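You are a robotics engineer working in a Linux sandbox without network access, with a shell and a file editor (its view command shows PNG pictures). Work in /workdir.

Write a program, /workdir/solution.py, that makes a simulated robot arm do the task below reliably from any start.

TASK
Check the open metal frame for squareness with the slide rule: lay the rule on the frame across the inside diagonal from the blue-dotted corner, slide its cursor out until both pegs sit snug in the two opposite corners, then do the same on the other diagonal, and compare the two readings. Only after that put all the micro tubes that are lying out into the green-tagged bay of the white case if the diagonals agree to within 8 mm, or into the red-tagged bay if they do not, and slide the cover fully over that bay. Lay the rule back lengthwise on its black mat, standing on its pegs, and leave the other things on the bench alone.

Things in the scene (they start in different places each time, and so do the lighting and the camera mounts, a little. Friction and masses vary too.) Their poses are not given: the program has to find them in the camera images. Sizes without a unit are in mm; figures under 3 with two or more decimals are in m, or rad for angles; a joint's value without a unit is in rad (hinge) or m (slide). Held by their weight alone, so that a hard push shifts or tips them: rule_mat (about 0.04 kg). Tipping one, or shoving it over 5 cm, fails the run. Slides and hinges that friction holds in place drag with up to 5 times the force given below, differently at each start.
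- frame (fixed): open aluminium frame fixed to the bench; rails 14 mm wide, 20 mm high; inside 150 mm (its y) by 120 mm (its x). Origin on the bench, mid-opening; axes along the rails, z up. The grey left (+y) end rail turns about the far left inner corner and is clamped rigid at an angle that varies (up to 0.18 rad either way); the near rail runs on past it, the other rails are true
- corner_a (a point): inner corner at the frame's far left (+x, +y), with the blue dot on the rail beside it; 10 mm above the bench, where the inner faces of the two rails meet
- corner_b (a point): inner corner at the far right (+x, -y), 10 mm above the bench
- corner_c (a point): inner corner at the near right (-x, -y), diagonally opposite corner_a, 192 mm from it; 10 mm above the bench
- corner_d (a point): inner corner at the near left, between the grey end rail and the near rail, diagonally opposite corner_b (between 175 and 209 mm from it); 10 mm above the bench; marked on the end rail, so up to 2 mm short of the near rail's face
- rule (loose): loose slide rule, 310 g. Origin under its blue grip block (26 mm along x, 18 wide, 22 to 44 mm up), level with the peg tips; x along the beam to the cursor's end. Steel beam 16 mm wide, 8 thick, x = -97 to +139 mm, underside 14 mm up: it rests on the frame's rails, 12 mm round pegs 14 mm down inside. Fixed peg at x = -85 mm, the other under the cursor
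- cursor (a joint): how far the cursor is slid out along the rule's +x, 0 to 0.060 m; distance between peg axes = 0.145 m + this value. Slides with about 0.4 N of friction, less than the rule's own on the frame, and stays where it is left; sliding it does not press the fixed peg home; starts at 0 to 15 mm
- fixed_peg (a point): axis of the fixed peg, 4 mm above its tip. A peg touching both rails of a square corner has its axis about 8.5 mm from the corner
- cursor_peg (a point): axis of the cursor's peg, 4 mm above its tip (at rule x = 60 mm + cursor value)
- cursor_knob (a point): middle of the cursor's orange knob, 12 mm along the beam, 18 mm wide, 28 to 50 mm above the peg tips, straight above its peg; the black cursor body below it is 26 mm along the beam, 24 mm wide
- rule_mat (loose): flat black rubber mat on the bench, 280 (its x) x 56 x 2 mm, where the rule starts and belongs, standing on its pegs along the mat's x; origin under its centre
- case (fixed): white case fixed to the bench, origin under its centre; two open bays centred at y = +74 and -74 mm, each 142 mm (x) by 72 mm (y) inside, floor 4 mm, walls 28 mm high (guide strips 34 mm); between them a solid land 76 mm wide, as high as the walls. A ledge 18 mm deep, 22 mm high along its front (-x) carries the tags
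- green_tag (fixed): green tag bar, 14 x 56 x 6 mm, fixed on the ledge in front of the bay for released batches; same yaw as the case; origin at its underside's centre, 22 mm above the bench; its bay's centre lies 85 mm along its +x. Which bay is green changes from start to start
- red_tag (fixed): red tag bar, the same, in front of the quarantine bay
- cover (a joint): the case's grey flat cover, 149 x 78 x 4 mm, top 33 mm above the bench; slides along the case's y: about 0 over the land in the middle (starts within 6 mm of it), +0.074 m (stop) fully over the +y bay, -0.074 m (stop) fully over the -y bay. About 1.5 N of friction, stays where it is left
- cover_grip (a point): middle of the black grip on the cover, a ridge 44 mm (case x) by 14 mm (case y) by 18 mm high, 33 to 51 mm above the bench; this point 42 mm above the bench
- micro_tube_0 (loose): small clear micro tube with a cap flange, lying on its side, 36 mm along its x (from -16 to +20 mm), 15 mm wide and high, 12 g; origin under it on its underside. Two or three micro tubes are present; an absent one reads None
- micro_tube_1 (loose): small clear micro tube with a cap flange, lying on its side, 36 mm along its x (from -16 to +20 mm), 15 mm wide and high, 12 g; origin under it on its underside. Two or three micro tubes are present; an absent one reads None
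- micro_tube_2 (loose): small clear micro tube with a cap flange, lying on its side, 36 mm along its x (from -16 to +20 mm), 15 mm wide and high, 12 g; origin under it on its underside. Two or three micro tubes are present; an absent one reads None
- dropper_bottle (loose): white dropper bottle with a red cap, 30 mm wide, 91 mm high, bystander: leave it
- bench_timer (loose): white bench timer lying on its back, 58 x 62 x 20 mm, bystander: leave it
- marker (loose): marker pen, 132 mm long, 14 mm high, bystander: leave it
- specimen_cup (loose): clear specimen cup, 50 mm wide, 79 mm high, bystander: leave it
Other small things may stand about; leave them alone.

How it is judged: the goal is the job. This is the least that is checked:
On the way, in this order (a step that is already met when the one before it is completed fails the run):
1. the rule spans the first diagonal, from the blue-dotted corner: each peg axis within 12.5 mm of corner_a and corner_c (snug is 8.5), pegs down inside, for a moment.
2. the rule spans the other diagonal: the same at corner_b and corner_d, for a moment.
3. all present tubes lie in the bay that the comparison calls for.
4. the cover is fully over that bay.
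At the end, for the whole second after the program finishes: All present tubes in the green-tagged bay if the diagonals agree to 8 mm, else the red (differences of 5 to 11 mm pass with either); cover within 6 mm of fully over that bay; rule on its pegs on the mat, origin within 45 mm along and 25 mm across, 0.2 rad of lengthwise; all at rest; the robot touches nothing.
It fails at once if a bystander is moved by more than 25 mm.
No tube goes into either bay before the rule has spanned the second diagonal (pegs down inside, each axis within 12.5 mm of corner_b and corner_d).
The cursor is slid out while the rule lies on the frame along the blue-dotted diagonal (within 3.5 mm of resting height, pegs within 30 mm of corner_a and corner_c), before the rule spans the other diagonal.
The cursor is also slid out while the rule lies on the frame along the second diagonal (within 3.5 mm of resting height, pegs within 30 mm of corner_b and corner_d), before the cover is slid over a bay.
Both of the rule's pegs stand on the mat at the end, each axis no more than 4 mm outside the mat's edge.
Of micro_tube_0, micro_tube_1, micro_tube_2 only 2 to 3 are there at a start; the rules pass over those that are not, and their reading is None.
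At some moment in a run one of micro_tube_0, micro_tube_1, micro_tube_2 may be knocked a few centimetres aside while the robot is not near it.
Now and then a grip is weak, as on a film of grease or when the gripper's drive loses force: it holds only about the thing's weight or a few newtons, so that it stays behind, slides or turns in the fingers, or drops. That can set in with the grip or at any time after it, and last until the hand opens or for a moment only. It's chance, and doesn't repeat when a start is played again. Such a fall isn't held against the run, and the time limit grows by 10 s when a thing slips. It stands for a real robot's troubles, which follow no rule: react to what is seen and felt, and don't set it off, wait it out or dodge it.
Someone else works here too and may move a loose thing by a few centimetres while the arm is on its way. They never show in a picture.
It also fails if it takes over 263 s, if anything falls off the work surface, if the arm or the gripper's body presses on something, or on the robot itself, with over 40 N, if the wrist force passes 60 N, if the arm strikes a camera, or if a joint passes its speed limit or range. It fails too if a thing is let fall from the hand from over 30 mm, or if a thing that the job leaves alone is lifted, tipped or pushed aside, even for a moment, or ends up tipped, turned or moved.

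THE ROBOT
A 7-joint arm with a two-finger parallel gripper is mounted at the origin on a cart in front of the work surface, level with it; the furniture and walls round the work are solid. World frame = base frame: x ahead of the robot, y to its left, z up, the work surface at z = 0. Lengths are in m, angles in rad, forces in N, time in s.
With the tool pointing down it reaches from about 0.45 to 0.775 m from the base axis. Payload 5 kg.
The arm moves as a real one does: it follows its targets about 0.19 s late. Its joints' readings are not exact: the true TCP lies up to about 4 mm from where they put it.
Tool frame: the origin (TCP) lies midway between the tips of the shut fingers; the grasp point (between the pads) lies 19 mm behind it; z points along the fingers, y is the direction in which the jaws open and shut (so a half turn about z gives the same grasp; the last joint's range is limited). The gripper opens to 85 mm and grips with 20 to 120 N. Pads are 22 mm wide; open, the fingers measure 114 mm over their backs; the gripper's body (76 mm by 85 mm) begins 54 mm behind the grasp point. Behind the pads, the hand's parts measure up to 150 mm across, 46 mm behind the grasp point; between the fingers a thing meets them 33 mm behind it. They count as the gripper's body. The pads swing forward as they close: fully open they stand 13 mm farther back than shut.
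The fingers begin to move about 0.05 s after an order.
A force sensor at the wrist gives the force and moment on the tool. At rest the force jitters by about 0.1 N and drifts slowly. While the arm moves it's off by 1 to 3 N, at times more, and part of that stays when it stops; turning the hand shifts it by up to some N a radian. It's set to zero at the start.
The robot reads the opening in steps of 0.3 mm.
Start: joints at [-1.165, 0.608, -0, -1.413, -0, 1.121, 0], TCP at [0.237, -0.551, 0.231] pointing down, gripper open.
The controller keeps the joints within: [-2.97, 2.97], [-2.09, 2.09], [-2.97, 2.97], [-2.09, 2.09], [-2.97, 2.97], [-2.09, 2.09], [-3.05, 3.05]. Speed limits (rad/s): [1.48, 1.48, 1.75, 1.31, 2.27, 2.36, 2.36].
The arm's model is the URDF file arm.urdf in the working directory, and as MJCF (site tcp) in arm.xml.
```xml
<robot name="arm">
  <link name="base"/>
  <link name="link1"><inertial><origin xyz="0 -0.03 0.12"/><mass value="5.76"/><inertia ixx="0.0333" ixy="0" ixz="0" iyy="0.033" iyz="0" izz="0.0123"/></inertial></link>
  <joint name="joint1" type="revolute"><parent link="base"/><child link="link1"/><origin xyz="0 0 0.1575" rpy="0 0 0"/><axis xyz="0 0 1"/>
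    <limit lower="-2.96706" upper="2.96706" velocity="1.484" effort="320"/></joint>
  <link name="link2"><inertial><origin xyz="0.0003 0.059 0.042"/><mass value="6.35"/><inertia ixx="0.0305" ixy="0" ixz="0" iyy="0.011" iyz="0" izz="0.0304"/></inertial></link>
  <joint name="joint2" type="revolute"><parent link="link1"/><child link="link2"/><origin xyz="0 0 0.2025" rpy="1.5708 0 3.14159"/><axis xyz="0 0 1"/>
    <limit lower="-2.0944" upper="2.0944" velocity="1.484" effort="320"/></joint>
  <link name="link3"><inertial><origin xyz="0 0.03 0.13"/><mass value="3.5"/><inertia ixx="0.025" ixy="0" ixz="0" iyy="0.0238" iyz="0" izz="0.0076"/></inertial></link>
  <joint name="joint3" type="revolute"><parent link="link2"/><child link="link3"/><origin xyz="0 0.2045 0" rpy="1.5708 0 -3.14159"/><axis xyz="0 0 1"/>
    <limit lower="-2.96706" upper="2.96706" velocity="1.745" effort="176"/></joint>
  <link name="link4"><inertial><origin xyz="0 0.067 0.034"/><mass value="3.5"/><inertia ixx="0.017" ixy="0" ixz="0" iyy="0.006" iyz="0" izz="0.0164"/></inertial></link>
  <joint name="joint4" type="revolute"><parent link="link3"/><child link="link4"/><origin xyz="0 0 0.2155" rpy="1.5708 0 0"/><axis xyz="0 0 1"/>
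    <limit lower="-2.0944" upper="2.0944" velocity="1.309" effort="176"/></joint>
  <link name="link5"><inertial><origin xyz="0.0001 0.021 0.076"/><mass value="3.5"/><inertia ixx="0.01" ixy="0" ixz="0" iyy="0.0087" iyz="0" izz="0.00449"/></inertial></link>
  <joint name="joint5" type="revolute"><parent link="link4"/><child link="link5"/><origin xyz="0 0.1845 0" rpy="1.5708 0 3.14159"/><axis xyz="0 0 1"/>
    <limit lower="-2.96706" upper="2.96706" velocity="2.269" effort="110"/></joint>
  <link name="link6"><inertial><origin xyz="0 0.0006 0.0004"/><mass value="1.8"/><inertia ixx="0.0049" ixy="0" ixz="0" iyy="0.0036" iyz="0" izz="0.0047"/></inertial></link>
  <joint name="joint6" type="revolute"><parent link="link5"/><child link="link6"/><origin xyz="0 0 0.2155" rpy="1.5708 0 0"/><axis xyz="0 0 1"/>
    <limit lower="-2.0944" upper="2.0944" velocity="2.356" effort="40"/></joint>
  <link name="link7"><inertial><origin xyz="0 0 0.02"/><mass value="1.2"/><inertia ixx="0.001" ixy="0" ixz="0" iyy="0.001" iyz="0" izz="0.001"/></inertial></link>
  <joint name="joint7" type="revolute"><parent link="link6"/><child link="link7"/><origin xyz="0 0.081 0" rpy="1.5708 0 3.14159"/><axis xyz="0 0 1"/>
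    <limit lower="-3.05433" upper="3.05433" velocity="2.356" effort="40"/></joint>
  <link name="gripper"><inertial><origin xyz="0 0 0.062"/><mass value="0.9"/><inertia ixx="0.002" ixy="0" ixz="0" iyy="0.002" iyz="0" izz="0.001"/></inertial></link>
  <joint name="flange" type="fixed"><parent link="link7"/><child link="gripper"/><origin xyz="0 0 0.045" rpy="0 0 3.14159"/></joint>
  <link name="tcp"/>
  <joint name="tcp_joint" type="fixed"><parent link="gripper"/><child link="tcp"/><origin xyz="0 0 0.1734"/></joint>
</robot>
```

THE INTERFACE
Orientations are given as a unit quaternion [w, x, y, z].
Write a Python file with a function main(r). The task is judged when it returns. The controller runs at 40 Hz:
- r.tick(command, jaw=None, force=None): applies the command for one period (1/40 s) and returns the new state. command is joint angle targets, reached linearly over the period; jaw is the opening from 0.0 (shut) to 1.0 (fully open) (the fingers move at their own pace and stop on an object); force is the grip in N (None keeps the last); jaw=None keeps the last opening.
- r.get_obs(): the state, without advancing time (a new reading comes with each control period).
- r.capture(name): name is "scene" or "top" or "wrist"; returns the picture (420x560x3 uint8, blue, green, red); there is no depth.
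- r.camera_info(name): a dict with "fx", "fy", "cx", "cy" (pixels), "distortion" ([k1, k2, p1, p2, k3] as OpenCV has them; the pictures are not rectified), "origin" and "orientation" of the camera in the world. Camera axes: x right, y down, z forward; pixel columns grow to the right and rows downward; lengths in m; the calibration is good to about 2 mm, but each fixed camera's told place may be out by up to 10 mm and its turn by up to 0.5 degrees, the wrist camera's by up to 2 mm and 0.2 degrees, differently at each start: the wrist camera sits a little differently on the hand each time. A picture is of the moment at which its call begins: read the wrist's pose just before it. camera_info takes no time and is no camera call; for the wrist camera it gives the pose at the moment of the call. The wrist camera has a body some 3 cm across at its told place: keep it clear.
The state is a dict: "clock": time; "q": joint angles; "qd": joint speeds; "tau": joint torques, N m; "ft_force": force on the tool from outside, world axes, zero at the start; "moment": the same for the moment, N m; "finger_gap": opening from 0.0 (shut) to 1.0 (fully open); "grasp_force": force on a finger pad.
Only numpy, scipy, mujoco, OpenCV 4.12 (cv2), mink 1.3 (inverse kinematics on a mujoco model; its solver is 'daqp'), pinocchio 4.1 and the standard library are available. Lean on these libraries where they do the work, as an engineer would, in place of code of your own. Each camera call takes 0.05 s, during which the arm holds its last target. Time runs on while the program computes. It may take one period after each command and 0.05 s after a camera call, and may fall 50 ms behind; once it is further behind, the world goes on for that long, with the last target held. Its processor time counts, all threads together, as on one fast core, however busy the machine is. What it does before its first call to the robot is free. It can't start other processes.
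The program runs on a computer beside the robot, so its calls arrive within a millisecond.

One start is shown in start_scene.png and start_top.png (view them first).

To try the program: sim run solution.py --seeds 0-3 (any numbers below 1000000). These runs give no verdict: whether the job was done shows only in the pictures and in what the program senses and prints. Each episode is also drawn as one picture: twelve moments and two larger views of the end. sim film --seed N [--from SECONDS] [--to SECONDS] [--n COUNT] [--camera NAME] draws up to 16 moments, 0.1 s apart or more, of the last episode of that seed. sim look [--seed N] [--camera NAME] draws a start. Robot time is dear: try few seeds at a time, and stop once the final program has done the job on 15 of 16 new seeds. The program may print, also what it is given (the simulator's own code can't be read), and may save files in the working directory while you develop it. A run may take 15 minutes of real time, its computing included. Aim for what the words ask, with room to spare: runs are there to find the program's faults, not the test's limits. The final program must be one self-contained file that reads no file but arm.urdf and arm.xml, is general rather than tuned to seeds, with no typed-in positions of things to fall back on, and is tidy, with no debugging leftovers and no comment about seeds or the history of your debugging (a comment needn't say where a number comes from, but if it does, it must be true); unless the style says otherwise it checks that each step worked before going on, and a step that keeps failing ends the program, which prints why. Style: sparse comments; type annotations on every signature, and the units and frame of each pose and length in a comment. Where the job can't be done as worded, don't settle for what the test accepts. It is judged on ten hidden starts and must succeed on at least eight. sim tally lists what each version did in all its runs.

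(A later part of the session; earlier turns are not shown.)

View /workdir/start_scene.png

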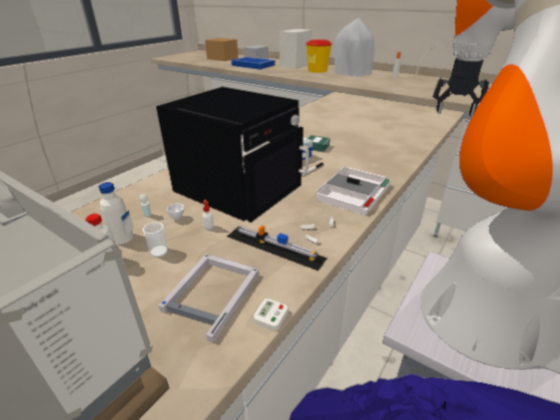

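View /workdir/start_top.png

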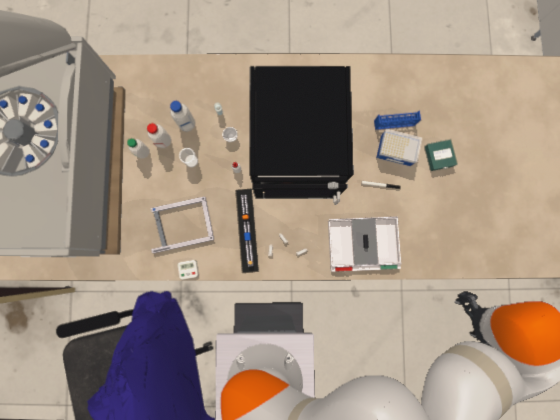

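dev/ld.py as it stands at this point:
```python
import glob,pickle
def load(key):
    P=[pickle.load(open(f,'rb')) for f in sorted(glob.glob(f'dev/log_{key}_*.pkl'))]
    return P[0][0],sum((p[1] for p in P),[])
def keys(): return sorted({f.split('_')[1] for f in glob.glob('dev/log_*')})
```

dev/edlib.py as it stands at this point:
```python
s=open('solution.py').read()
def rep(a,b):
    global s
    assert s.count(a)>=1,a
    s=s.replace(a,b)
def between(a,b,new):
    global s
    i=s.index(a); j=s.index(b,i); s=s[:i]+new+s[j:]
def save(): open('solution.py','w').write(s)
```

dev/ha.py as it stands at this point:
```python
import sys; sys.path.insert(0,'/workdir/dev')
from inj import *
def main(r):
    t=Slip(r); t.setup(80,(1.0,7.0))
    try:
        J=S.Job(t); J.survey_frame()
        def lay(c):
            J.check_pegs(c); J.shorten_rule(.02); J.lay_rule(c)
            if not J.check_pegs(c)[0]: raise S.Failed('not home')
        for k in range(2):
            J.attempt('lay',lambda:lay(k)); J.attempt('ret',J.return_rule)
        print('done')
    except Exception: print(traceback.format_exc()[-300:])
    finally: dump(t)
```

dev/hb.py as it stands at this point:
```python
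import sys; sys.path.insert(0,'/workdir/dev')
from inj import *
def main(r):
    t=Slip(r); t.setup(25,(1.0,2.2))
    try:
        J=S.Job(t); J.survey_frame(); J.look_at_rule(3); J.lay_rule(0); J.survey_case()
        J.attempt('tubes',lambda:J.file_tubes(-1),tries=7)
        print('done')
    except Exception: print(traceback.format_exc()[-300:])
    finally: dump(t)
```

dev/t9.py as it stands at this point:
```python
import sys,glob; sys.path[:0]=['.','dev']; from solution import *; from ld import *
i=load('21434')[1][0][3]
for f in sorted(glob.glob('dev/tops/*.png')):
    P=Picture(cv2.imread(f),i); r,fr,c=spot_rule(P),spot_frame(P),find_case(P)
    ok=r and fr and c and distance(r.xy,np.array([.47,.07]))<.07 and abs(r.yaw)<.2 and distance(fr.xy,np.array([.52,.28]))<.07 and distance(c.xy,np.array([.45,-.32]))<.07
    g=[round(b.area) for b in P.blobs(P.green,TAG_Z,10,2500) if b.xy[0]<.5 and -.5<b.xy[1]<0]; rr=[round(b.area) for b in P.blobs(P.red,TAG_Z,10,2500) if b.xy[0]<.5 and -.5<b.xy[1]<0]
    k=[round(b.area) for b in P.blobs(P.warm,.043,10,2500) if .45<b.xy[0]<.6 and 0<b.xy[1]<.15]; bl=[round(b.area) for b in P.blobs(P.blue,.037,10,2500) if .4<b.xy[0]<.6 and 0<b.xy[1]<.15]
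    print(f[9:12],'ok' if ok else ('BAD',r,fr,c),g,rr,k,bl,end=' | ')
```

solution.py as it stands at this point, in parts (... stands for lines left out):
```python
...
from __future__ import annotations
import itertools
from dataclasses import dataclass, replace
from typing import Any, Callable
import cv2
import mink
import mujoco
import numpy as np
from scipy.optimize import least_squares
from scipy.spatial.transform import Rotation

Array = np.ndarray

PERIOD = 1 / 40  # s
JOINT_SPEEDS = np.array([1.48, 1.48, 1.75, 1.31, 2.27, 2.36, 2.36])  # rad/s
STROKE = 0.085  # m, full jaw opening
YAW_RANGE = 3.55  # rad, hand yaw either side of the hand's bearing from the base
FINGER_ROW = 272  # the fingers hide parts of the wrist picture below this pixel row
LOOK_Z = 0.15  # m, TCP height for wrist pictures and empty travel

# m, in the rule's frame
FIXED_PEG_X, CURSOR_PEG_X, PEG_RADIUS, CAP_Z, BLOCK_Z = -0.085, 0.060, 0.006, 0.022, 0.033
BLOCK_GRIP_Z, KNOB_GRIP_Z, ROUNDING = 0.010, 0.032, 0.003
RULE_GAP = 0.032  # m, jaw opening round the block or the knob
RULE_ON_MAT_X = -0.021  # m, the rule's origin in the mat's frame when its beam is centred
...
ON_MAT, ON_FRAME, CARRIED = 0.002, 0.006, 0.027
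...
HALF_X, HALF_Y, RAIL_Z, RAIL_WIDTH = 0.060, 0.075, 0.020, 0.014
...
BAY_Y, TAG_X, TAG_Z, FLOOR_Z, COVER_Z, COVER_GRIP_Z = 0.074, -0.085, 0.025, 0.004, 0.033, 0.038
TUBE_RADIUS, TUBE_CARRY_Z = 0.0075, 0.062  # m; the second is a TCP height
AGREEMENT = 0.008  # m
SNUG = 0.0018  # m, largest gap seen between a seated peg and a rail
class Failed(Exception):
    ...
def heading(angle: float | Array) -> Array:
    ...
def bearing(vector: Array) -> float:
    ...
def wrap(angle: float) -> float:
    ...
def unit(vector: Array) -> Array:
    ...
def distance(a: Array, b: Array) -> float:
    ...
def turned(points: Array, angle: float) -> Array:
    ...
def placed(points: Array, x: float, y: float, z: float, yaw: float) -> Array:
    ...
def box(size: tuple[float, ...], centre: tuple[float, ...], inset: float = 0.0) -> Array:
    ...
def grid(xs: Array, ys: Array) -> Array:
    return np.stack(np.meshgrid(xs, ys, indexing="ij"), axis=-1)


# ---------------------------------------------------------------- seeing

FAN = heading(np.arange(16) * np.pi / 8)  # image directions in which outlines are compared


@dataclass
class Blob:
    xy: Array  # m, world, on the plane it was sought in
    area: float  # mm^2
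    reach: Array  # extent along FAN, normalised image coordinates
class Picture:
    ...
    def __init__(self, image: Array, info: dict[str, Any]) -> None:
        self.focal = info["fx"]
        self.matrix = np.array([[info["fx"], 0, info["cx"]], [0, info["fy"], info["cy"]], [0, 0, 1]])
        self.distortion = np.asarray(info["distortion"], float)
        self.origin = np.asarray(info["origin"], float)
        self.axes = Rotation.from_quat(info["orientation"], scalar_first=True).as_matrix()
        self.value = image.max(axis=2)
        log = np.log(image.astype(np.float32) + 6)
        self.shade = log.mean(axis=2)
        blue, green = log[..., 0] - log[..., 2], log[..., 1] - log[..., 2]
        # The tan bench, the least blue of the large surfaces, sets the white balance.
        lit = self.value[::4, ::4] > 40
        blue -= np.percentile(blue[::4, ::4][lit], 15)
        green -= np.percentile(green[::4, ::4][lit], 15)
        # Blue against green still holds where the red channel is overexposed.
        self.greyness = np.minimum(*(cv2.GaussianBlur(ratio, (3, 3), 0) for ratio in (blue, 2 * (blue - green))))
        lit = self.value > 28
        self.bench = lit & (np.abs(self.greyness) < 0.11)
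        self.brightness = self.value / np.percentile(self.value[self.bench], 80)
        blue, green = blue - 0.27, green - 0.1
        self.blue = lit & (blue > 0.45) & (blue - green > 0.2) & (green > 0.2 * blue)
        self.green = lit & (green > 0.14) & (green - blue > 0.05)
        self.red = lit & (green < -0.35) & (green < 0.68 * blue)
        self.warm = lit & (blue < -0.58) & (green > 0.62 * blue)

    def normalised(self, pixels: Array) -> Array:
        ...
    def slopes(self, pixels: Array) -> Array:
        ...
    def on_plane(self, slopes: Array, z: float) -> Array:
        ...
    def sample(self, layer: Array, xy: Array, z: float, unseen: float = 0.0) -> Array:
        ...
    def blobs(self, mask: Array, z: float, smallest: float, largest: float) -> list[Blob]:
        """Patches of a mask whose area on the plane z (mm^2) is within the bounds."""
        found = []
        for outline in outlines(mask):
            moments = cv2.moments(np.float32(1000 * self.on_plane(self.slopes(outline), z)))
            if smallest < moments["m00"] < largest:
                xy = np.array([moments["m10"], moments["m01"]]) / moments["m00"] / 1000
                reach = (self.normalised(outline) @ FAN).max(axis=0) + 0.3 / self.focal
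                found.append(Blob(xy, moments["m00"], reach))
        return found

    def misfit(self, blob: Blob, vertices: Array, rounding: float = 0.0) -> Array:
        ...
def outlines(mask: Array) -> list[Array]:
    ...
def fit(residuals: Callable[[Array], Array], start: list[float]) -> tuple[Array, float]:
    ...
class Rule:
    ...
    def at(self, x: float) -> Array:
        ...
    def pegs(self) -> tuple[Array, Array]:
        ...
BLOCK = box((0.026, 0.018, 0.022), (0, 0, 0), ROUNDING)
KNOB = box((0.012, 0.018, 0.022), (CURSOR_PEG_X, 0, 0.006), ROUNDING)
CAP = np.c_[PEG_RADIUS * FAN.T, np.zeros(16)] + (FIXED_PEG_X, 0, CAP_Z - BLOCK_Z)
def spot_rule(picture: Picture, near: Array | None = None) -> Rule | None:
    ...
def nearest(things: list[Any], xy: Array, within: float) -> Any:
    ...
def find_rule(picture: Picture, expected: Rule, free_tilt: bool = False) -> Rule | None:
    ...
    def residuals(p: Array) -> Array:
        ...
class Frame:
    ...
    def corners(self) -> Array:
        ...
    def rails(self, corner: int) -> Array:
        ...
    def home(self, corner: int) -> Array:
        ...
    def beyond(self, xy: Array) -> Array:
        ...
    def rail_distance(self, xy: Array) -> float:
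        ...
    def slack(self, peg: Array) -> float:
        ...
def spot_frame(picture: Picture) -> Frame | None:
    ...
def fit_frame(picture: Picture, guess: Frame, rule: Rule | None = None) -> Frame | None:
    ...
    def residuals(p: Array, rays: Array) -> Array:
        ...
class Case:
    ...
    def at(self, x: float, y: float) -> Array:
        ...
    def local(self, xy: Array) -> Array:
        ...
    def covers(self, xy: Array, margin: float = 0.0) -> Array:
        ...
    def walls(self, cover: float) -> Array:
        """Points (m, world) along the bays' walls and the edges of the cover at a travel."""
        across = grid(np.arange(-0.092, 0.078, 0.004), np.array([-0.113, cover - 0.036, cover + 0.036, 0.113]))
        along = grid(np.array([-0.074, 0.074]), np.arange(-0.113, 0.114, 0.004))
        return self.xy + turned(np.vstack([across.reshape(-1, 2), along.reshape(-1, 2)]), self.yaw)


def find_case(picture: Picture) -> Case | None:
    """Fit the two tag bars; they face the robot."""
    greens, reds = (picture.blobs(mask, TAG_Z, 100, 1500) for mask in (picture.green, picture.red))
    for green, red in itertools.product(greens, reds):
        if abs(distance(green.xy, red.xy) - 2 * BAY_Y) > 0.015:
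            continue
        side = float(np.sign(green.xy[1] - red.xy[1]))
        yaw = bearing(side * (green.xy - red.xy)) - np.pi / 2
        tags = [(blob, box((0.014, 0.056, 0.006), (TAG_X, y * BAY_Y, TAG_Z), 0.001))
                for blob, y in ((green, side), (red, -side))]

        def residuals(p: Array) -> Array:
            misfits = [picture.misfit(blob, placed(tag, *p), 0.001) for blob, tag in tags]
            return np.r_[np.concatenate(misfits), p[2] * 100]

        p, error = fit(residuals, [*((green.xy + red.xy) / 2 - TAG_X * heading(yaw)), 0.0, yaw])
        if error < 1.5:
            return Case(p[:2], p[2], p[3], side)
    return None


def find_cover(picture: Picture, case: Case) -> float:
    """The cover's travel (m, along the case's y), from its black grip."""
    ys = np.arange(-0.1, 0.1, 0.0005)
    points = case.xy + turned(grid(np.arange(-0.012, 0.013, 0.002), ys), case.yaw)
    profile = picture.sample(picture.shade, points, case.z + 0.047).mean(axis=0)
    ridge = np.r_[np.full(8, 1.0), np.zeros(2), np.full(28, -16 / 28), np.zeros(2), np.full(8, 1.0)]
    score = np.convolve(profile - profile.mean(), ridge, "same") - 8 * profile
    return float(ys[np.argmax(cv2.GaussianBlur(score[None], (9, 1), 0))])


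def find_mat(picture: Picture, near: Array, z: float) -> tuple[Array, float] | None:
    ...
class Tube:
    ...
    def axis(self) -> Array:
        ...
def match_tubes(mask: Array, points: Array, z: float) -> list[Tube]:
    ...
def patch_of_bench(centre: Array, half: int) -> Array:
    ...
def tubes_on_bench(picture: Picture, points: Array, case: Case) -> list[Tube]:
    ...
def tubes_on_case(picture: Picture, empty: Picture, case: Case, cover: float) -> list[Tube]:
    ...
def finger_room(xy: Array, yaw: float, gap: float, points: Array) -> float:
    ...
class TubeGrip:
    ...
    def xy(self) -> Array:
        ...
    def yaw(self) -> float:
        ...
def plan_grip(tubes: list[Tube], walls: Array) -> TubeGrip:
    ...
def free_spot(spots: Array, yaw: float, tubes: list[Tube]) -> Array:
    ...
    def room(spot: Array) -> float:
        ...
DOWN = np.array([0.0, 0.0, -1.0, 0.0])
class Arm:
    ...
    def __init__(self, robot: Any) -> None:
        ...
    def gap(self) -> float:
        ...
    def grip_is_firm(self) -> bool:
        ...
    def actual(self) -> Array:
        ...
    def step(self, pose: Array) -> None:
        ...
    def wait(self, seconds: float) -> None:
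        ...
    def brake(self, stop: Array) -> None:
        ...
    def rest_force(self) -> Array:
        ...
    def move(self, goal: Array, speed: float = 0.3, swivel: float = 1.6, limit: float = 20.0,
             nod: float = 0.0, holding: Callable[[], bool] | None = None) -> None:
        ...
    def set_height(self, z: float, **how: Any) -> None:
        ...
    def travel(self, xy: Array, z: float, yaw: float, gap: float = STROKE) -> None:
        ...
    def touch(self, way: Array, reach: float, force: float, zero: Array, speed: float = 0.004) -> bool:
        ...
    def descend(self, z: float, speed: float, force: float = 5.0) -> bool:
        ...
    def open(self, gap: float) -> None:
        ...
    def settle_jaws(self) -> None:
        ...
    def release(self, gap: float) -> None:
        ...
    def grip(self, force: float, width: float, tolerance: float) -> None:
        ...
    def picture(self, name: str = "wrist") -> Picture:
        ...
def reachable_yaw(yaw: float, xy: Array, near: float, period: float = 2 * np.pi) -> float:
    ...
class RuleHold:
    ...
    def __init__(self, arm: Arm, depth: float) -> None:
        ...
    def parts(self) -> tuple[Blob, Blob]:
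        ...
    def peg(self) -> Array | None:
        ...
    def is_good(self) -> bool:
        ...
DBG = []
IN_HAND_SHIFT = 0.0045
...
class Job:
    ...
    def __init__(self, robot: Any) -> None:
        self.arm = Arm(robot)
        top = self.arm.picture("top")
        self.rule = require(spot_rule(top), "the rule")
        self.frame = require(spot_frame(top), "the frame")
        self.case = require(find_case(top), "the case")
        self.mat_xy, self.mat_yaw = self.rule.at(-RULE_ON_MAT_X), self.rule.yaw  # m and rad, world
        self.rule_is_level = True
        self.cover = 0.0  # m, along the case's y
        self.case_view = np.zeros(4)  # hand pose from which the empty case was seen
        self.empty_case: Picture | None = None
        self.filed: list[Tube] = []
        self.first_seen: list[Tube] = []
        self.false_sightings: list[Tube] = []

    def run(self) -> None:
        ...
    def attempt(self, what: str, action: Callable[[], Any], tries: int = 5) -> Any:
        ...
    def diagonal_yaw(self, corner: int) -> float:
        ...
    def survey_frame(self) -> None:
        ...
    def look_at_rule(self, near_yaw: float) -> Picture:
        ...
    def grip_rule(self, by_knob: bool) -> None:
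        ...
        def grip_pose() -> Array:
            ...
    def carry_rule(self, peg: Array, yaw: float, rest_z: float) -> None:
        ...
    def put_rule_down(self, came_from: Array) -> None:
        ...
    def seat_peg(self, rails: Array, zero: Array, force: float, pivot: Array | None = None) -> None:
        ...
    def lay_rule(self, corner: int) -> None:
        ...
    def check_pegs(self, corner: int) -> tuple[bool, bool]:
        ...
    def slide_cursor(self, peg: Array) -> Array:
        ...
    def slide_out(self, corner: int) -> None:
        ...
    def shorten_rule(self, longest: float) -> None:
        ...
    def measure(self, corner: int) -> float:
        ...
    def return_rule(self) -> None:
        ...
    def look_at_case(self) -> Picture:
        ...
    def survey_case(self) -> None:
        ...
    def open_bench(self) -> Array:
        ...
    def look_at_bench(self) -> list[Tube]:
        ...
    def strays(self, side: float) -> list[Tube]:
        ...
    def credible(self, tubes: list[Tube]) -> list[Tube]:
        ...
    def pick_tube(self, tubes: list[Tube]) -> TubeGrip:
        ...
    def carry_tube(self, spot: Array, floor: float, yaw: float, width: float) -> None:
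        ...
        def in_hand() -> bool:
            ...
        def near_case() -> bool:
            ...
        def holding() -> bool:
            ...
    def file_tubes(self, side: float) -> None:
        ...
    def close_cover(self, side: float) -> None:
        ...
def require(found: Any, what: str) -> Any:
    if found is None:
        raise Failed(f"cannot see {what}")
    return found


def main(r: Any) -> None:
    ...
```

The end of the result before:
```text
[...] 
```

```bash
cd /workdir; python - <<'E'
import cv2,numpy as np
o=[cv2.resize(cv2.imread(f'dev/tops/{s}.png')[160:300,130:430],None,fx=3,fy=3,interpolation=0) for s in (177,153,173,100)]
cv2.imwrite('pics/m.png',np.vstack([np.hstack(o[:2]),np.hstack(o[2:])]))
import sys; sys.path[:0]=['.','dev']; from solution import *; from ld import *
for s in (177,153,173,100,101):
  im=cv2.imread(f'dev/tops/{s}.png'); l=np.log(im.astype('f4')+6); lit=im.max(2)>40
  b=l[...,0]-l[...,2]; g=l[...,1]-l[...,2]; b0,g0=np.percentile(b[lit],15),np.percentile(g[lit],15); b=b-b0-.27; g=g-g0-.1
  R=np.s_[240:290,320:420]; k=np.argsort((g[R]-np.maximum(b[R],0)*.5).ravel())[-40:]; print(s,b0,g0,np.median(b[R].ravel()[k]),np.median(g[R].ravel()[k]))
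  R=np.s_[215:250,230:270]; k=np.argsort(b[R].ravel())[-30:]; print('   blue',np.median(b[R].ravel()[k]),np.median(g[R].ravel()[k]))
  R=np.s_[195:228,230:270]; k=np.argsort(b[R].ravel())[:20]; print('   or',np.median(b[R].ravel()[k]),np.median(g[R].ravel()[k]))
E
```

View /workdir/pics/m.png

```text
177 -0.33046007 -0.13950157 -0.05403593 0.089305066
   blue 0.51327133 0.12689486
   or -1.2086914 -0.51039803
153 -0.3006568 -0.13021469 0.009052247 0.18015471
   blue 0.90796685 0.38496295
   or -1.3898693 -0.5963489
173 -0.31287193 -0.12451315 -0.0020017922 0.17588273
   blue 0.82733417 0.3241841
   or -1.1937425 -0.47655043
100 -0.33940315 -0.14348173 0.123716325 0.37198582
   blue 0.8425932 0.37094465
   or -1.1240566 -0.38770756
101 -0.29592657 -0.13353157 0.26231524 0.52850187
   blue 1.2062812 0.6214224
   or -1.6925015 -0.56133497
```

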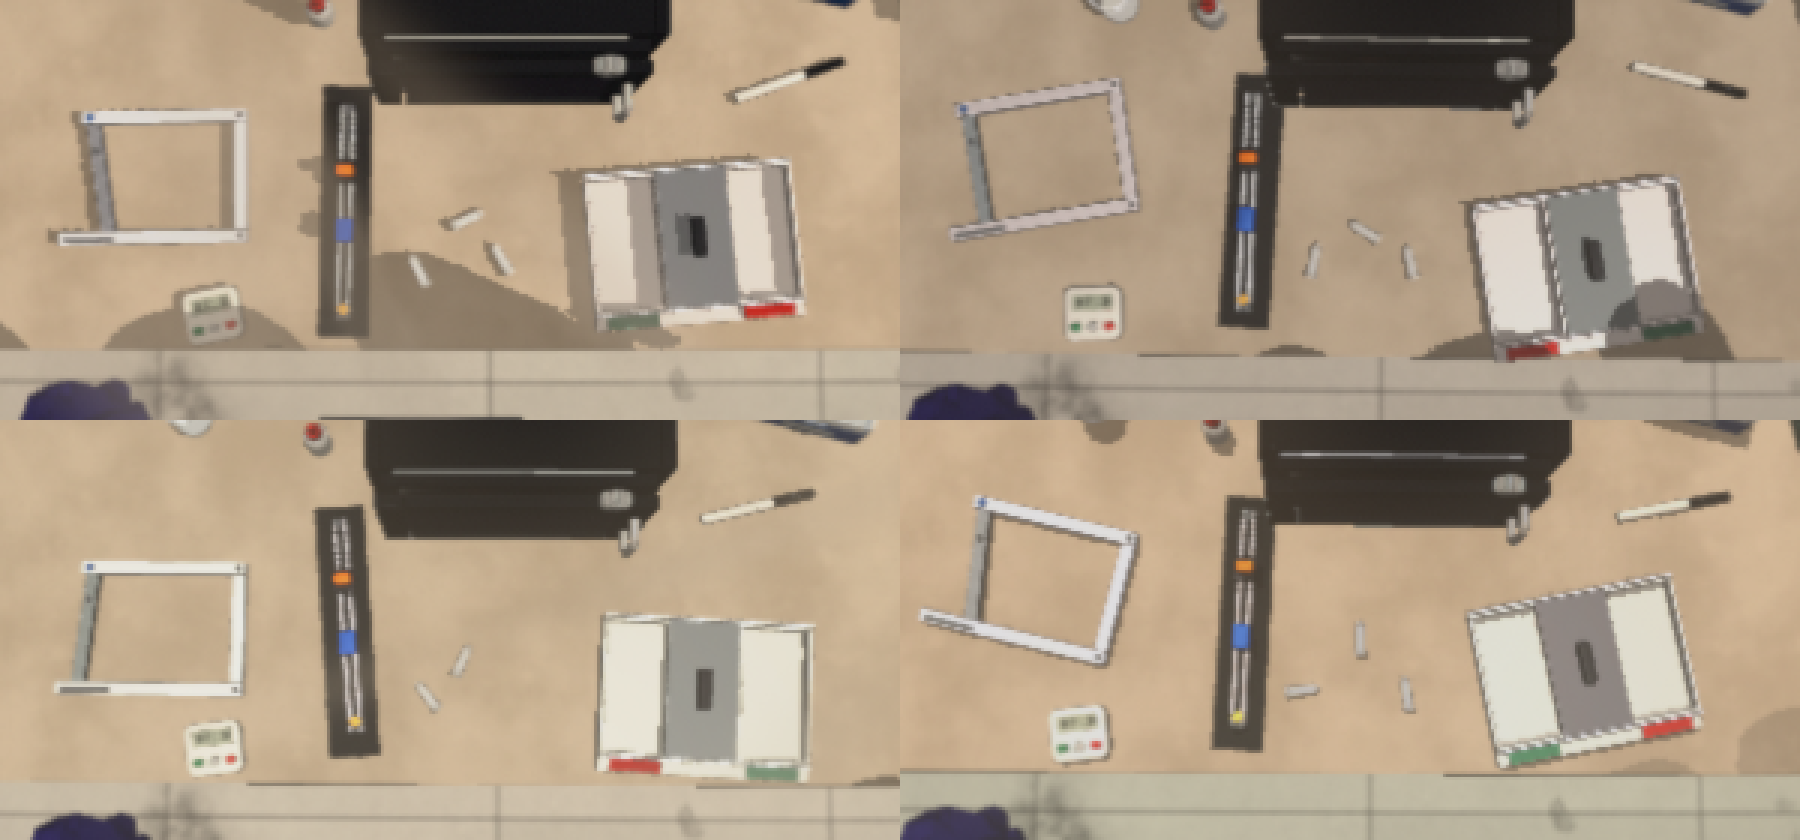

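```bash
cd /workdir; cat > dev/t10.py <<'E'
import sys,glob,pickle; sys.path[:0]=['.','dev']; from solution import *
np.set_printoptions(suppress=True,linewidth=200,precision=2)
A={k:[] for k in ('block b','block b-g','block g/b','knob b','cap b','beam b+','beam b-','green g','green g-b','red g','err')}
for f in glob.glob('dev/old/log*')+glob.glob('dev/log_*'):
  for t,n,im,i,w in pickle.load(open(f,'rb'))[1]:
    if w not in('look_at_rule','grip_rule','look_at_case'): continue
    P=Picture(im,i); l=np.log(im.astype('f4')+6); lit=im.max(2)>40
    b=l[...,0]-l[...,2]; g=l[...,1]-l[...,2]; b=b-np.percentile(b[lit],15)-.27; g=g-np.percentile(g[lit],15)-.1
    if w=='look_at_case':
        c=find_case(P)
        if c is None: print('nocase',f,t); continue
        S=lambda L,s:np.median(P.sample(L,c.at(TAG_X,s*BAY_Y)+turned(grid(np.arange(-3,4)*.001,np.arange(-20,21)*.001),c.yaw),.028))
        A['green g'].append(S(g,c.green_side));A['green g-b'].append(S(g-b,c.green_side));A['red g'].append(S(g,-c.green_side)); continue
    r=spot_rule(P); r=r and find_rule(P,r)
    if r is None: print('none',f,t); continue
    S=lambda L,x,z,h=2,k=3:P.sample(L,r.at(x)+turned(grid(np.arange(-h,h+1)*.001,np.arange(-k,k+1)*.001),r.yaw),r.z+z,np.nan)
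    A['block b'].append(S(b,0,.044).min());A['block b-g'].append(S(b-g,0,.044).min());A['block g/b'].append((S(g,0,.044)/S(b,0,.044)).min());A['knob b'].append(S(b,.06+r.cursor,.05).max());A['cap b'].append(S(b,-.085,.022).max())
    x=S(cv2.blur(b,(3,3)),-.045,.022,15,9);A['beam b+'].append(x.max());A['beam b-'].append(x.min())
for k,v in A.items():
    if v: print(k,len(v),np.nanpercentile(v,[0,2,10,50,90,98,100]))
E
python dev/t10.py
```

```text
block b 198 [0.85 0.92 1.   1.31 1.43 1.46 1.5 ]
block b-g 198 [0.47 0.51 0.53 0.61 0.66 0.68 0.7 ]
block g/b 198 [0.38 0.41 0.45 0.52 0.54 0.55 0.56]
knob b 198 [-1.8  -1.76 -1.7  -1.59 -1.36 -1.3  -1.27]
cap b 198 [-0.99 -0.98 -0.96 -0.89 -0.8  -0.77 -0.68]
beam b+ 198 [-0.04 -0.04 -0.02 -0.    0.02  0.04  0.06]
beam b- 198 [-0.29 -0.29 -0.28 -0.26 -0.06 -0.05 -0.05]
green g 40 [0.41 0.43 0.46 0.54 0.59 0.59 0.59]
green g-b 40 [0.23 0.24 0.25 0.26 0.28 0.29 0.29]
red g 40 [-1.56 -1.56 -1.53 -1.47 -1.4  -0.65 -0.64]
```

```bash
cd /workdir; cat > dev/ed8.py <<'E'
from edlib import *
rep("(blue > 0.45) & (blue - green > 0.2) & (green > 0.2 * blue)","(blue > 0.3) & (blue - green > 0.15) & (green > 0.12 * blue)")
rep("(blue < -0.58)","(blue < -0.52)")
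rep("(green > 0.14) & (green - blue > 0.05)","(green > 0.12) & (green - blue > 0.05)")
between("            moments = cv2.moments","        return found",'''            moments = cv2.moments(np.float32(1000 * self.on_plane(self.slopes(outline), z)))
            # The outline runs through the middles of the edge pixels, and so leaves half of each out.
            area = moments["m00"] * (1 + len(outline) / 2 / max(cv2.contourArea(outline), 1))
            if smallest < area < largest:
                xy = np.array([moments["m10"], moments["m01"]]) / moments["m00"] / 1000
                found.append(Blob(xy, (self.normalised(outline) @ FAN).max(axis=0) + 0.2 / self.focal))
''')
rep("    area: float  # mm^2\n","")
rep("(picture.blobs(mask, TAG_Z, 100, 1500) for","(picture.blobs(mask, TAG_Z, 150, 2000) for")
rep("""        top = self.arm.picture("top")
        self.rule = require(spot_rule(top), "the rule")
        self.frame = require(spot_frame(top), "the frame")
        self.case = require(find_case(top), "the case")
""","""        top, scene = self.arm.picture("top"), self.arm.picture("scene")
        self.rule = require(spot_rule(top) or spot_rule(scene), "the rule")
        self.frame = require(spot_frame(top) or spot_frame(scene), "the frame")
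        self.case = require(find_case(top) or find_case(scene), "the case")
""")
save()
E
python dev/ed8.py; sed -i 's/round(b.area)/1/g' dev/t9.py; python dev/t9.py | tr '|' '\n' | grep BAD | cut -c1-330; mkdir -p dev/scenes; for s in $(seq 165 179); do p=$(sim look --seed $s --camera scene | cut -d' ' -f2); mv $p dev/scenes/$s.png; done
cat > dev/t11.py <<'E'
import sys,glob,pickle; sys.path[:0]=['.','dev']; from solution import *
L=[pickle.load(open(f,'rb'))[1][1:3] for f in sorted(glob.glob('dev/v_*'))]
L+=[(cv2.imread(f),L[0][1]) for f in sorted(glob.glob('dev/scenes/*'))]
for im,i in L:
    P=Picture(im,i); print([x and x.xy.round(3) for x in (spot_rule(P),spot_frame(P),find_case(P))],[[b.xy.round(2).tolist() for b in P.blobs(m,TAG_Z,50,3000) if b.xy[0]<.45 and -.5<b.xy[1]<0] for m in (P.green,P.red)])
E
python dev/t11.py; python dev/t10.py | head -8
```

```text
 111 ('BAD', Rule(xy=array([0.43722365, 0.01860607]), z=0.002, yaw=0.09996374689352394, cursor=0.0050870367911469705, pitch=0.0, roll=0.0), Frame(xy=array([0.47836046, 0.21981277]), z=0.0, yaw=0.08546787695383906, skew=-0.1564502818028788), Case(xy=array([ 0.42827621, -0.36263501]), z=np.float64(0.005450804206877731), yaw=np.flo
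 134 ('BAD', Rule(xy=array([0.43312604, 0.02580888]), z=0.002, yaw=-0.06611590996433443, cursor=0.0053488844207287, pitch=0.0, roll=0.0), Frame(xy=array([0.52004109, 0.23875048]), z=0.0, yaw=0.12816000956861107, skew=-0.04140845685911465), Case(xy=array([ 0.41089639, -0.37877413]), z=np.float64(0.0007870094393512576), yaw=np.flo
 177 ('BAD', Rule(xy=array([0.45099498, 0.05569684]), z=0.002, yaw=-0.058976627020673425, cursor=0.004103748735849497, pitch=0.0, roll=0.0), Frame(xy=array([0.51295915, 0.25151583]), z=0.0, yaw=0.01870613509620056, skew=-0.1400431584832087), None) [] [1] [1] [1] 
[array([0.461, 0.07 ]), None, array([ 0.452, -0.369])] [[[0.34, -0.38]], [[0.37, -0.24]]]
[array([0.448, 0.09 ]), None, array([ 0.46 , -0.346])] [[[0.36, -0.22]], [[0.35, -0.36]]]
[array([0.471, 0.063]), array([0.496, 0.267]), array([ 0.46 , -0.324])] [[[0.39, -0.23]], [[0.36, -0.37]]]
[array([0.463, 0.069]), array([0.515, 0.303]), array([ 0.461, -0.373])] [[[0.36, -0.39]], [[0.35, -0.25]]]
[array([0.472, 0.068]), None, array([ 0.469, -0.348])] [[[0.37, -0.27]], [[0.39, -0.42]]]
[array([0.464, 0.08 ]), array([0.538, 0.293]), array([ 0.463, -0.341])] [[[0.37, -0.4]], [[0.37, -0.25]]]
[array([0.43 , 0.074]), None, array([ 0.39 , -0.376])] [[[0.27, -0.35]], [[0.3, -0.21]]]
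[array([0.422, 0.09 ]), None, None] [[[0.3, -0.18]], [[0.3, -0.31]]]
[array([0.445, 0.031]), None, array([ 0.404, -0.4  ])] [[[0.31, -0.42]], [[0.3, -0.28]]]
[array([0.408, 0.059]), None, None] [[[0.34, -0.19]], [[0.3, -0.32]]]
[array([0.441, 0.048]), None, array([ 0.455, -0.424])] [[[0.34, -0.39]], [[0.33, -0.26]]]
[array([0.439, 0.08 ]), None, None] [[[0.3, -0.31]], [[0.32, -0.19]]]
[array([0.455, 0.055]), array([0.478, 0.281]), array([ 0.449, -0.339])] [[[0.37, -0.41]], [[0.35, -0.26]]]
[array([0.461, 0.054]), array([0.501, 0.274]), array([ 0.477, -0.381])] [[[0.39, -0.42]], [[0.37, -0.28]]]
[array([0.454, 0.051]), array([0.491, 0.246]), array([ 0.397, -0.405])] [[[0.28, -0.37]], [[0.3, -0.23]]]
[array([0.42 , 0.082]), None, None] [[[0.3, -0.35]], [[0.3, -0.22]]]
[array([0.445, 0.027]), array([0.511, 0.24 ]), array([ 0.418, -0.373])] [[[0.34, -0.29]], [[0.33, -0.45]]]
[array([0.422, 0.078]), None, None] [[[0.32, -0.34]], [[0.31, -0.21]]]
[array([0.421, 0.051]), None, array([ 0.433, -0.413])] [[[0.31, -0.24]], [[0.32, -0.38]]]
[array([0.419, 0.079]), None, None] [[[0.31, -0.19]], [[0.3, -0.32]]]
[array([0.446, 0.06 ]), None, None] [[[0.32, -0.35]], [[0.32, -0.22]]]
block b 198 [0.85 0.93 1.   1.31 1.44 1.47 1.53]
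block b-g 198 [0.47 0.51 0.53 0.61 0.66 0.68 0.7 ]
block g/b 198 [0.38 0.42 0.45 0.52 0.54 0.55 0.56]
knob b 198 [-1.8  -1.76 -1.7  -1.59 -1.36 -1.31 -1.27]
cap b 198 [-0.99 -0.98 -0.96 -0.89 -0.8  -0.77 -0.69]
beam b+ 198 [-0.04 -0.04 -0.02 -0.    0.02  0.04  0.06]
beam b- 198 [-0.29 -0.29 -0.28 -0.26 -0.06 -0.05 -0.05]
green g 40 [0.41 0.43 0.46 0.54 0.59 0.59 0.59]
```

```bash
cd /workdir; cat > dev/ed9.py <<'E'
from edlib import *
between("def find_case","def find_cover",'''def find_tags(picture: Picture) -> tuple[Blob, Blob] | None:
    """The green and the red tag bar."""
    pairs = itertools.product(*(picture.blobs(mask, TAG_Z, 150, 2500) for mask in (picture.green, picture.red)))
    return next(((green, red) for green, red in pairs if abs(abs(green.xy - red.xy)[1] - 2 * BAY_Y) < 0.025
                 and abs(green.xy - red.xy)[0] < BAY_Y and np.hypot(*red.xy) < REACH), None)


def spot_case(picture: Picture) -> Case | None:
    """Rough pose, from the tags, which face the robot."""
    tags = find_tags(picture)
    if tags is None:
        return None
    green, red = tags[0].xy, tags[1].xy
    side = float(np.sign(green[1] - red[1]))
    yaw = bearing(side * (green - red)) - np.pi / 2
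    return Case((green + red) / 2 - TAG_X * heading(yaw), 0.0, yaw, side)


def find_case(picture: Picture) -> Case | None:
    """Fit the outlines of the two tags."""
    rough, tags = spot_case(picture), find_tags(picture)
    if rough is None:
        return None
    bars = [box((0.014, 0.056, 0.006), (TAG_X, side * rough.green_side * BAY_Y, TAG_Z), 0.001) for side in (1, -1)]

    def residuals(p: Array) -> Array:
        misfits = [picture.misfit(tag, placed(bar, *p), 0.001) for tag, bar in zip(tags, bars)]
        return np.r_[np.concatenate(misfits), p[2] * 100]

    p, error = fit(residuals, [*rough.xy, 0.0, rough.yaw])
    return Case(p[:2], p[2], p[3], rough.green_side) if error < 1.5 else None


''')
rep("find_case(top) or find_case(scene)","spot_case(top) or spot_case(scene)")
rep("spot_frame(top) or spot_frame(scene)","spot_frame(top)")
rep("STROKE = 0.085","REACH = 0.775  # m from the base axis\nSTROKE = 0.085")
save()
E
python dev/ed9.py; sed -i 's/find_case/spot_case/' dev/t9.py dev/t11.py;  python dev/t9.py | tr '|' '\n' | grep BAD | cut -c1-30; python dev/t11.py | cut -c1-75;  mv dev/log_* dev/old/
sim run dev/ha.py --seeds 20,23 | grep -v -e drawn -e "DBG [01]"; sim run dev/hb.py --seeds 24-27 | grep -v drawn
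```

```text
 111 ('BAD', Rule(xy=array([0.
 134 ('BAD', Rule(xy=array([0.
 177 ('BAD', Rule(xy=array([0.
[array([0.461, 0.07 ]), None, array([ 0.436, -0.327])] [[[0.34, -0.38]], [[
[array([0.448, 0.09 ]), None, array([ 0.442, -0.295])] [[[0.36, -0.22]], [[
[array([0.471, 0.063]), array([0.496, 0.267]), array([ 0.457, -0.316])] [[[
[array([0.463, 0.069]), array([0.515, 0.303]), array([ 0.442, -0.312])] [[[
[array([0.472, 0.068]), None, array([ 0.465, -0.336])] [[[0.37, -0.27]], [[
[array([0.464, 0.08 ]), array([0.538, 0.293]), array([ 0.457, -0.321])] [[[
[array([0.43 , 0.074]), None, array([ 0.369, -0.297])] [[[0.27, -0.35]], [[
[array([0.422, 0.09 ]), None, array([ 0.383, -0.25 ])] [[[0.3, -0.18]], [[0
[array([0.445, 0.031]), None, array([ 0.388, -0.344])] [[[0.31, -0.42]], [[
[array([0.408, 0.059]), None, array([ 0.403, -0.275])] [[[0.34, -0.19]], [[
[array([0.441, 0.048]), None, array([ 0.421, -0.314])] [[[0.34, -0.39]], [[
[array([0.439, 0.08 ]), None, None] [[[0.3, -0.31]], [[0.32, -0.19]]]
[array([0.455, 0.055]), array([0.478, 0.281]), array([ 0.444, -0.324])] [[[
[array([0.461, 0.054]), array([0.501, 0.274]), array([ 0.461, -0.337])] [[[
[array([0.454, 0.051]), array([0.491, 0.246]), array([ 0.373, -0.313])] [[[
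[array([0.42 , 0.082]), None, array([ 0.385, -0.283])] [[[0.3, -0.35]], [[0
[array([0.445, 0.027]), array([0.511, 0.24 ]), array([ 0.419, -0.38 ])] [[[
[array([0.422, 0.078]), None, array([ 0.399, -0.274])] [[[0.32, -0.34]], [[
[array([0.421, 0.051]), None, array([ 0.402, -0.307])] [[[0.31, -0.24]], [[
[array([0.419, 0.079]), None, array([ 0.394, -0.264])] [[[0.31, -0.19]], [[
[array([0.446, 0.06 ]), None, array([ 0.409, -0.288])] [[[0.32, -0.35]], [[
seed 20: ran (35.05 s)
  peaks (forces smoothed over 0.04 s; joint_speed as a share of its limit): {'wrist_N': 24.93, 'joint_speed': 0.68}; upsets: ['micro_tube_0 was moved 26 mm at 1.7 s']
  printed:
    DBG trim [1.09 0.96] skew -0.175 z 0.8
    INJ at 16.0 (+3.7) dur 99.0 hide False
    DBG hold [0.27 0.14] 0.0 0.0
    at 20 s, trying to lay: the grip slipped
    at 24 s, trying to lay: the rule is not to be seen standing upright
    at 27 s, trying to lay: the rule is not to be seen standing upright
    at 30 s, trying to lay: the rule is not to be seen standing upright
    at 33 s, trying to lay: the rule is not to be seen standing upright
    ):
      File "/workdir/dev/ha.py", line 11, in main
        J.attempt('lay',lambda:lay(k)); J.attempt('ret',J.return_rule)
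        ~~~~~~~~~^^^^^^^^^^^^^^^^^^^^^
      File "/workdir/solution.py", line 765, in attempt
        raise Failed(f"could not {what} in {tries} tries")
    solution.Failed: could not lay in 5 tries
    
    log 21434
seed 23: ran (35.5 s)
  peaks (forces smoothed over 0.04 s; joint_speed as a share of its limit): {'wrist_N': 20.47, 'joint_speed': 0.68}; upsets: ['micro_tube_0 was moved 27 mm at 1.7 s', 'micro_tube_2 knocked at 31.8 s']
  printed:
    DBG trim [1.57 1.58] skew 0.104 z 1.1
    INJ at 16.3 (+3.7) dur 99.0 hide False
    DBG hold [0.2  0.27] 0.0 0.0
    at 20 s, trying to lay: the grip slipped
    at 25 s, trying to lay: the rule is not to be seen standing upright
    at 28 s, trying to lay: the rule is not to be seen standing upright
    at 31 s, trying to lay: the rule is not to be seen standing upright
    at 34 s, trying to lay: the rule is not to be seen standing upright
    ):
      File "/workdir/dev/ha.py", line 11, in main
        J.attempt('lay',lambda:lay(k)); J.attempt('ret',J.return_rule)
        ~~~~~~~~~^^^^^^^^^^^^^^^^^^^^^
      File "/workdir/solution.py", line 765, in attempt
        raise Failed(f"could not {what} in {tries} tries")
    solution.Failed: could not lay in 5 tries
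    
    log 83248
2 run
seed 24: ran (22.9 s)
  peaks (forces smoothed over 0.04 s; joint_speed as a share of its limit): {'wrist_N': 14.02, 'joint_speed': 0.68}; upsets: ['micro_tube_0 was moved 35 mm at 1.8 s']
  printed:
    DBG trim [-0.76 -0.81] skew 0.155 z -1.3
    DBG hold [0.27 0.48] 0.0 0.0
     in carry_rule
        self.arm.move(np.r_[self.frame.xy, z, start[3]], **how)
        ~~~~~~~~~~~~~^^^^^^^^^^^^^^^^^^^^^^^^^^^^^^^^^^^^^^^^^^
      File "/workdir/solution.py", line 622, in move
        raise Failed("the hand ran into something" if bumped else "the grip slipped")
    solution.Failed: the grip slipped
    
    log 22401
seed 25: ran (83.25 s, 0.17 s of it while the program computed)
  peaks (forces smoothed over 0.04 s; joint_speed as a share of its limit): {'wrist_N': 14.94, 'joint_speed': 0.7}
  printed:
    DBG trim [ 1.57 -0.63] skew -0.101 z -0.3
    DBG hold [0.27 0.37] 0.0 0.0
    DBG tubes 2 34.925
    INJ at 43.3 (+1.1) dur 0.25 hide False
    at 44 s, trying to tubes: the grip slipped
    DBG case []
    DBG tubes 2 48.375
    DBG tubes 1 64.625
    INJ at 74.7 (+2.1) dur 0.25 hide False
    at 76 s, trying to tubes: the grip slipped
    DBG case [([2.0, -61.0], np.float64(0.004)), ([47.0, -75.0], np.float64(0.004)), ([44.0, -61.0], np.float64(0.004)), ([0.0, -50.0], np.float64(0.004))]
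    DBG tubes 0 79.7583
    DBG case [([47.0, -75.0], np.float64(0.004)), ([43.0, -62.0], np.float64(0.004)), ([2.0, -61.0], np.float64(0.004)), ([0.0, -50.0], np.float64(0.004))]
    done
    log 62488
seed 26: ran (23.07 s)
  peaks (forces smoothed over 0.04 s; joint_speed as a share of its limit): {'wrist_N': 21.57, 'joint_speed': 0.68}
  printed:
    DBG trim [2.47 0.51] skew 0.12 z 0.8
    DBG hold [0.31 0.31] 0.0 0.0
     in carry_rule
        self.arm.move(np.r_[self.frame.xy, z, start[3]], **how)
        ~~~~~~~~~~~~~^^^^^^^^^^^^^^^^^^^^^^^^^^^^^^^^^^^^^^^^^^
      File "/workdir/solution.py", line 622, in move
        raise Failed("the hand ran into something" if bumped else "the grip slipped")
    solution.Failed: the grip slipped
    
    log 08542
seed 27: ran (134.94 s, 0.94 s of it while the program computed)
  peaks (forces smoothed over 0.04 s; joint_speed as a share of its limit): {'wrist_N': 18.64, 'joint_speed': 0.69}; upsets: ['micro_tube_0 was moved 32 mm at 1.7 s']
  printed:
    DBG trim [0.58 2.67] skew 0.109 z -0.8
    DBG hold [0.36 0.39] -0.0 0.0
    DBG tubes 3 35.025
    INJ at 43.9 (+1.9) dur 0.25 hide False
    at 45 s, trying to tubes: the grip slipped
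    DBG case [([35.0, 53.0], np.float64(0.003))]
    DBG tubes 2 49.1917
    DBG tubes 1 64.5417
    INJ at 75.1 (+2.2) dur 0.25 hide False
    at 76 s, trying to tubes: the grip slipped
    DBG case [([5.0, -35.0], np.float64(0.032)), ([44.0, -76.0], np.float64(0.003)), ([37.0, 51.0], np.float64(0.003))]
    DBG tubes 0 80.2917
    DBG case [([5.0, -35.0], np.float64(0.032)), ([44.0, -76.0], np.float64(0.003)), ([34.0, 53.0], np.float64(0.003))]
    at 87 s, trying to tubes: something is in the fingers' way
    DBG case [([4.0, -35.0], np.float64(0.032)), ([44.0, -76.0], np.float64(0.003)), ([37.0, 51.0], np.float64(0.003))]
    DBG tubes 0 91.55
    DBG case [([5.0, -35.0], np.float64(0.032)), ([44.0, -76.0], np.float64(0.003)), ([34.0, 53.0], np.float64(0.003))]
    at 99 s, trying to tubes: something is in the fingers' way
    DBG case [([5.0, -35.0], np.float64(0.032)), ([44.0, -76.0], np.float64(0.003)), ([38.0, 51.0], np.float64(0.003))]
    DBG tubes 0 102.9167
    DBG case [([5.0, -35.0], np.float64(0.032)), ([44.0, -76.0], np.float64(0.003)), ([34.0, 53.0], np.float64(0.003))]
    at 110 s, trying to tubes: something is in the fingers' way
    DBG case [([5.0, -35.0], np.float64(0.032)), ([44.0, -76.0], np.float64(0.003)), ([37.0, 51.0], np.float64(0.003))]
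    DBG tubes 0 114.25
    DBG case [([5.0, -35.0], np.float64(0.032)), ([44.0, -76.0], np.float64(0.003)), ([34.0, 53.0], np.float64(0.003))]
    at 121 s, trying to tubes: something is in the fingers' way
    DBG case [([5.0, -35.0], np.float64(0.032)), ([44.0, -76.0], np.float64(0.003)), ([37.0, 51.0], np.float64(0.003))]
    DBG tubes 0 125.6083
    DBG case [([5.0, -35.0], np.float64(0.032)), ([44.0, -76.0], np.float64(0.003)), ([34.0, 53.0], np.float64(0.003))]
    at 133 s, trying to tubes: something is in the fingers' way
     "/workdir/dev/hb.py", line 7, in main
        J.attempt('tubes',lambda:J.file_tubes(-1),tries=7)
        ~~~~~~~~~^^^^^^^^^^^^^^^^^^^^^^^^^^^^^^^^^^^^^^^^^
      File "/workdir/solution.py", line 765, in attempt
        raise Failed(f"could not {what} in {tries} tries")
    solution.Failed: could not tubes in 7 tries
    
    log 56023
4 run
```

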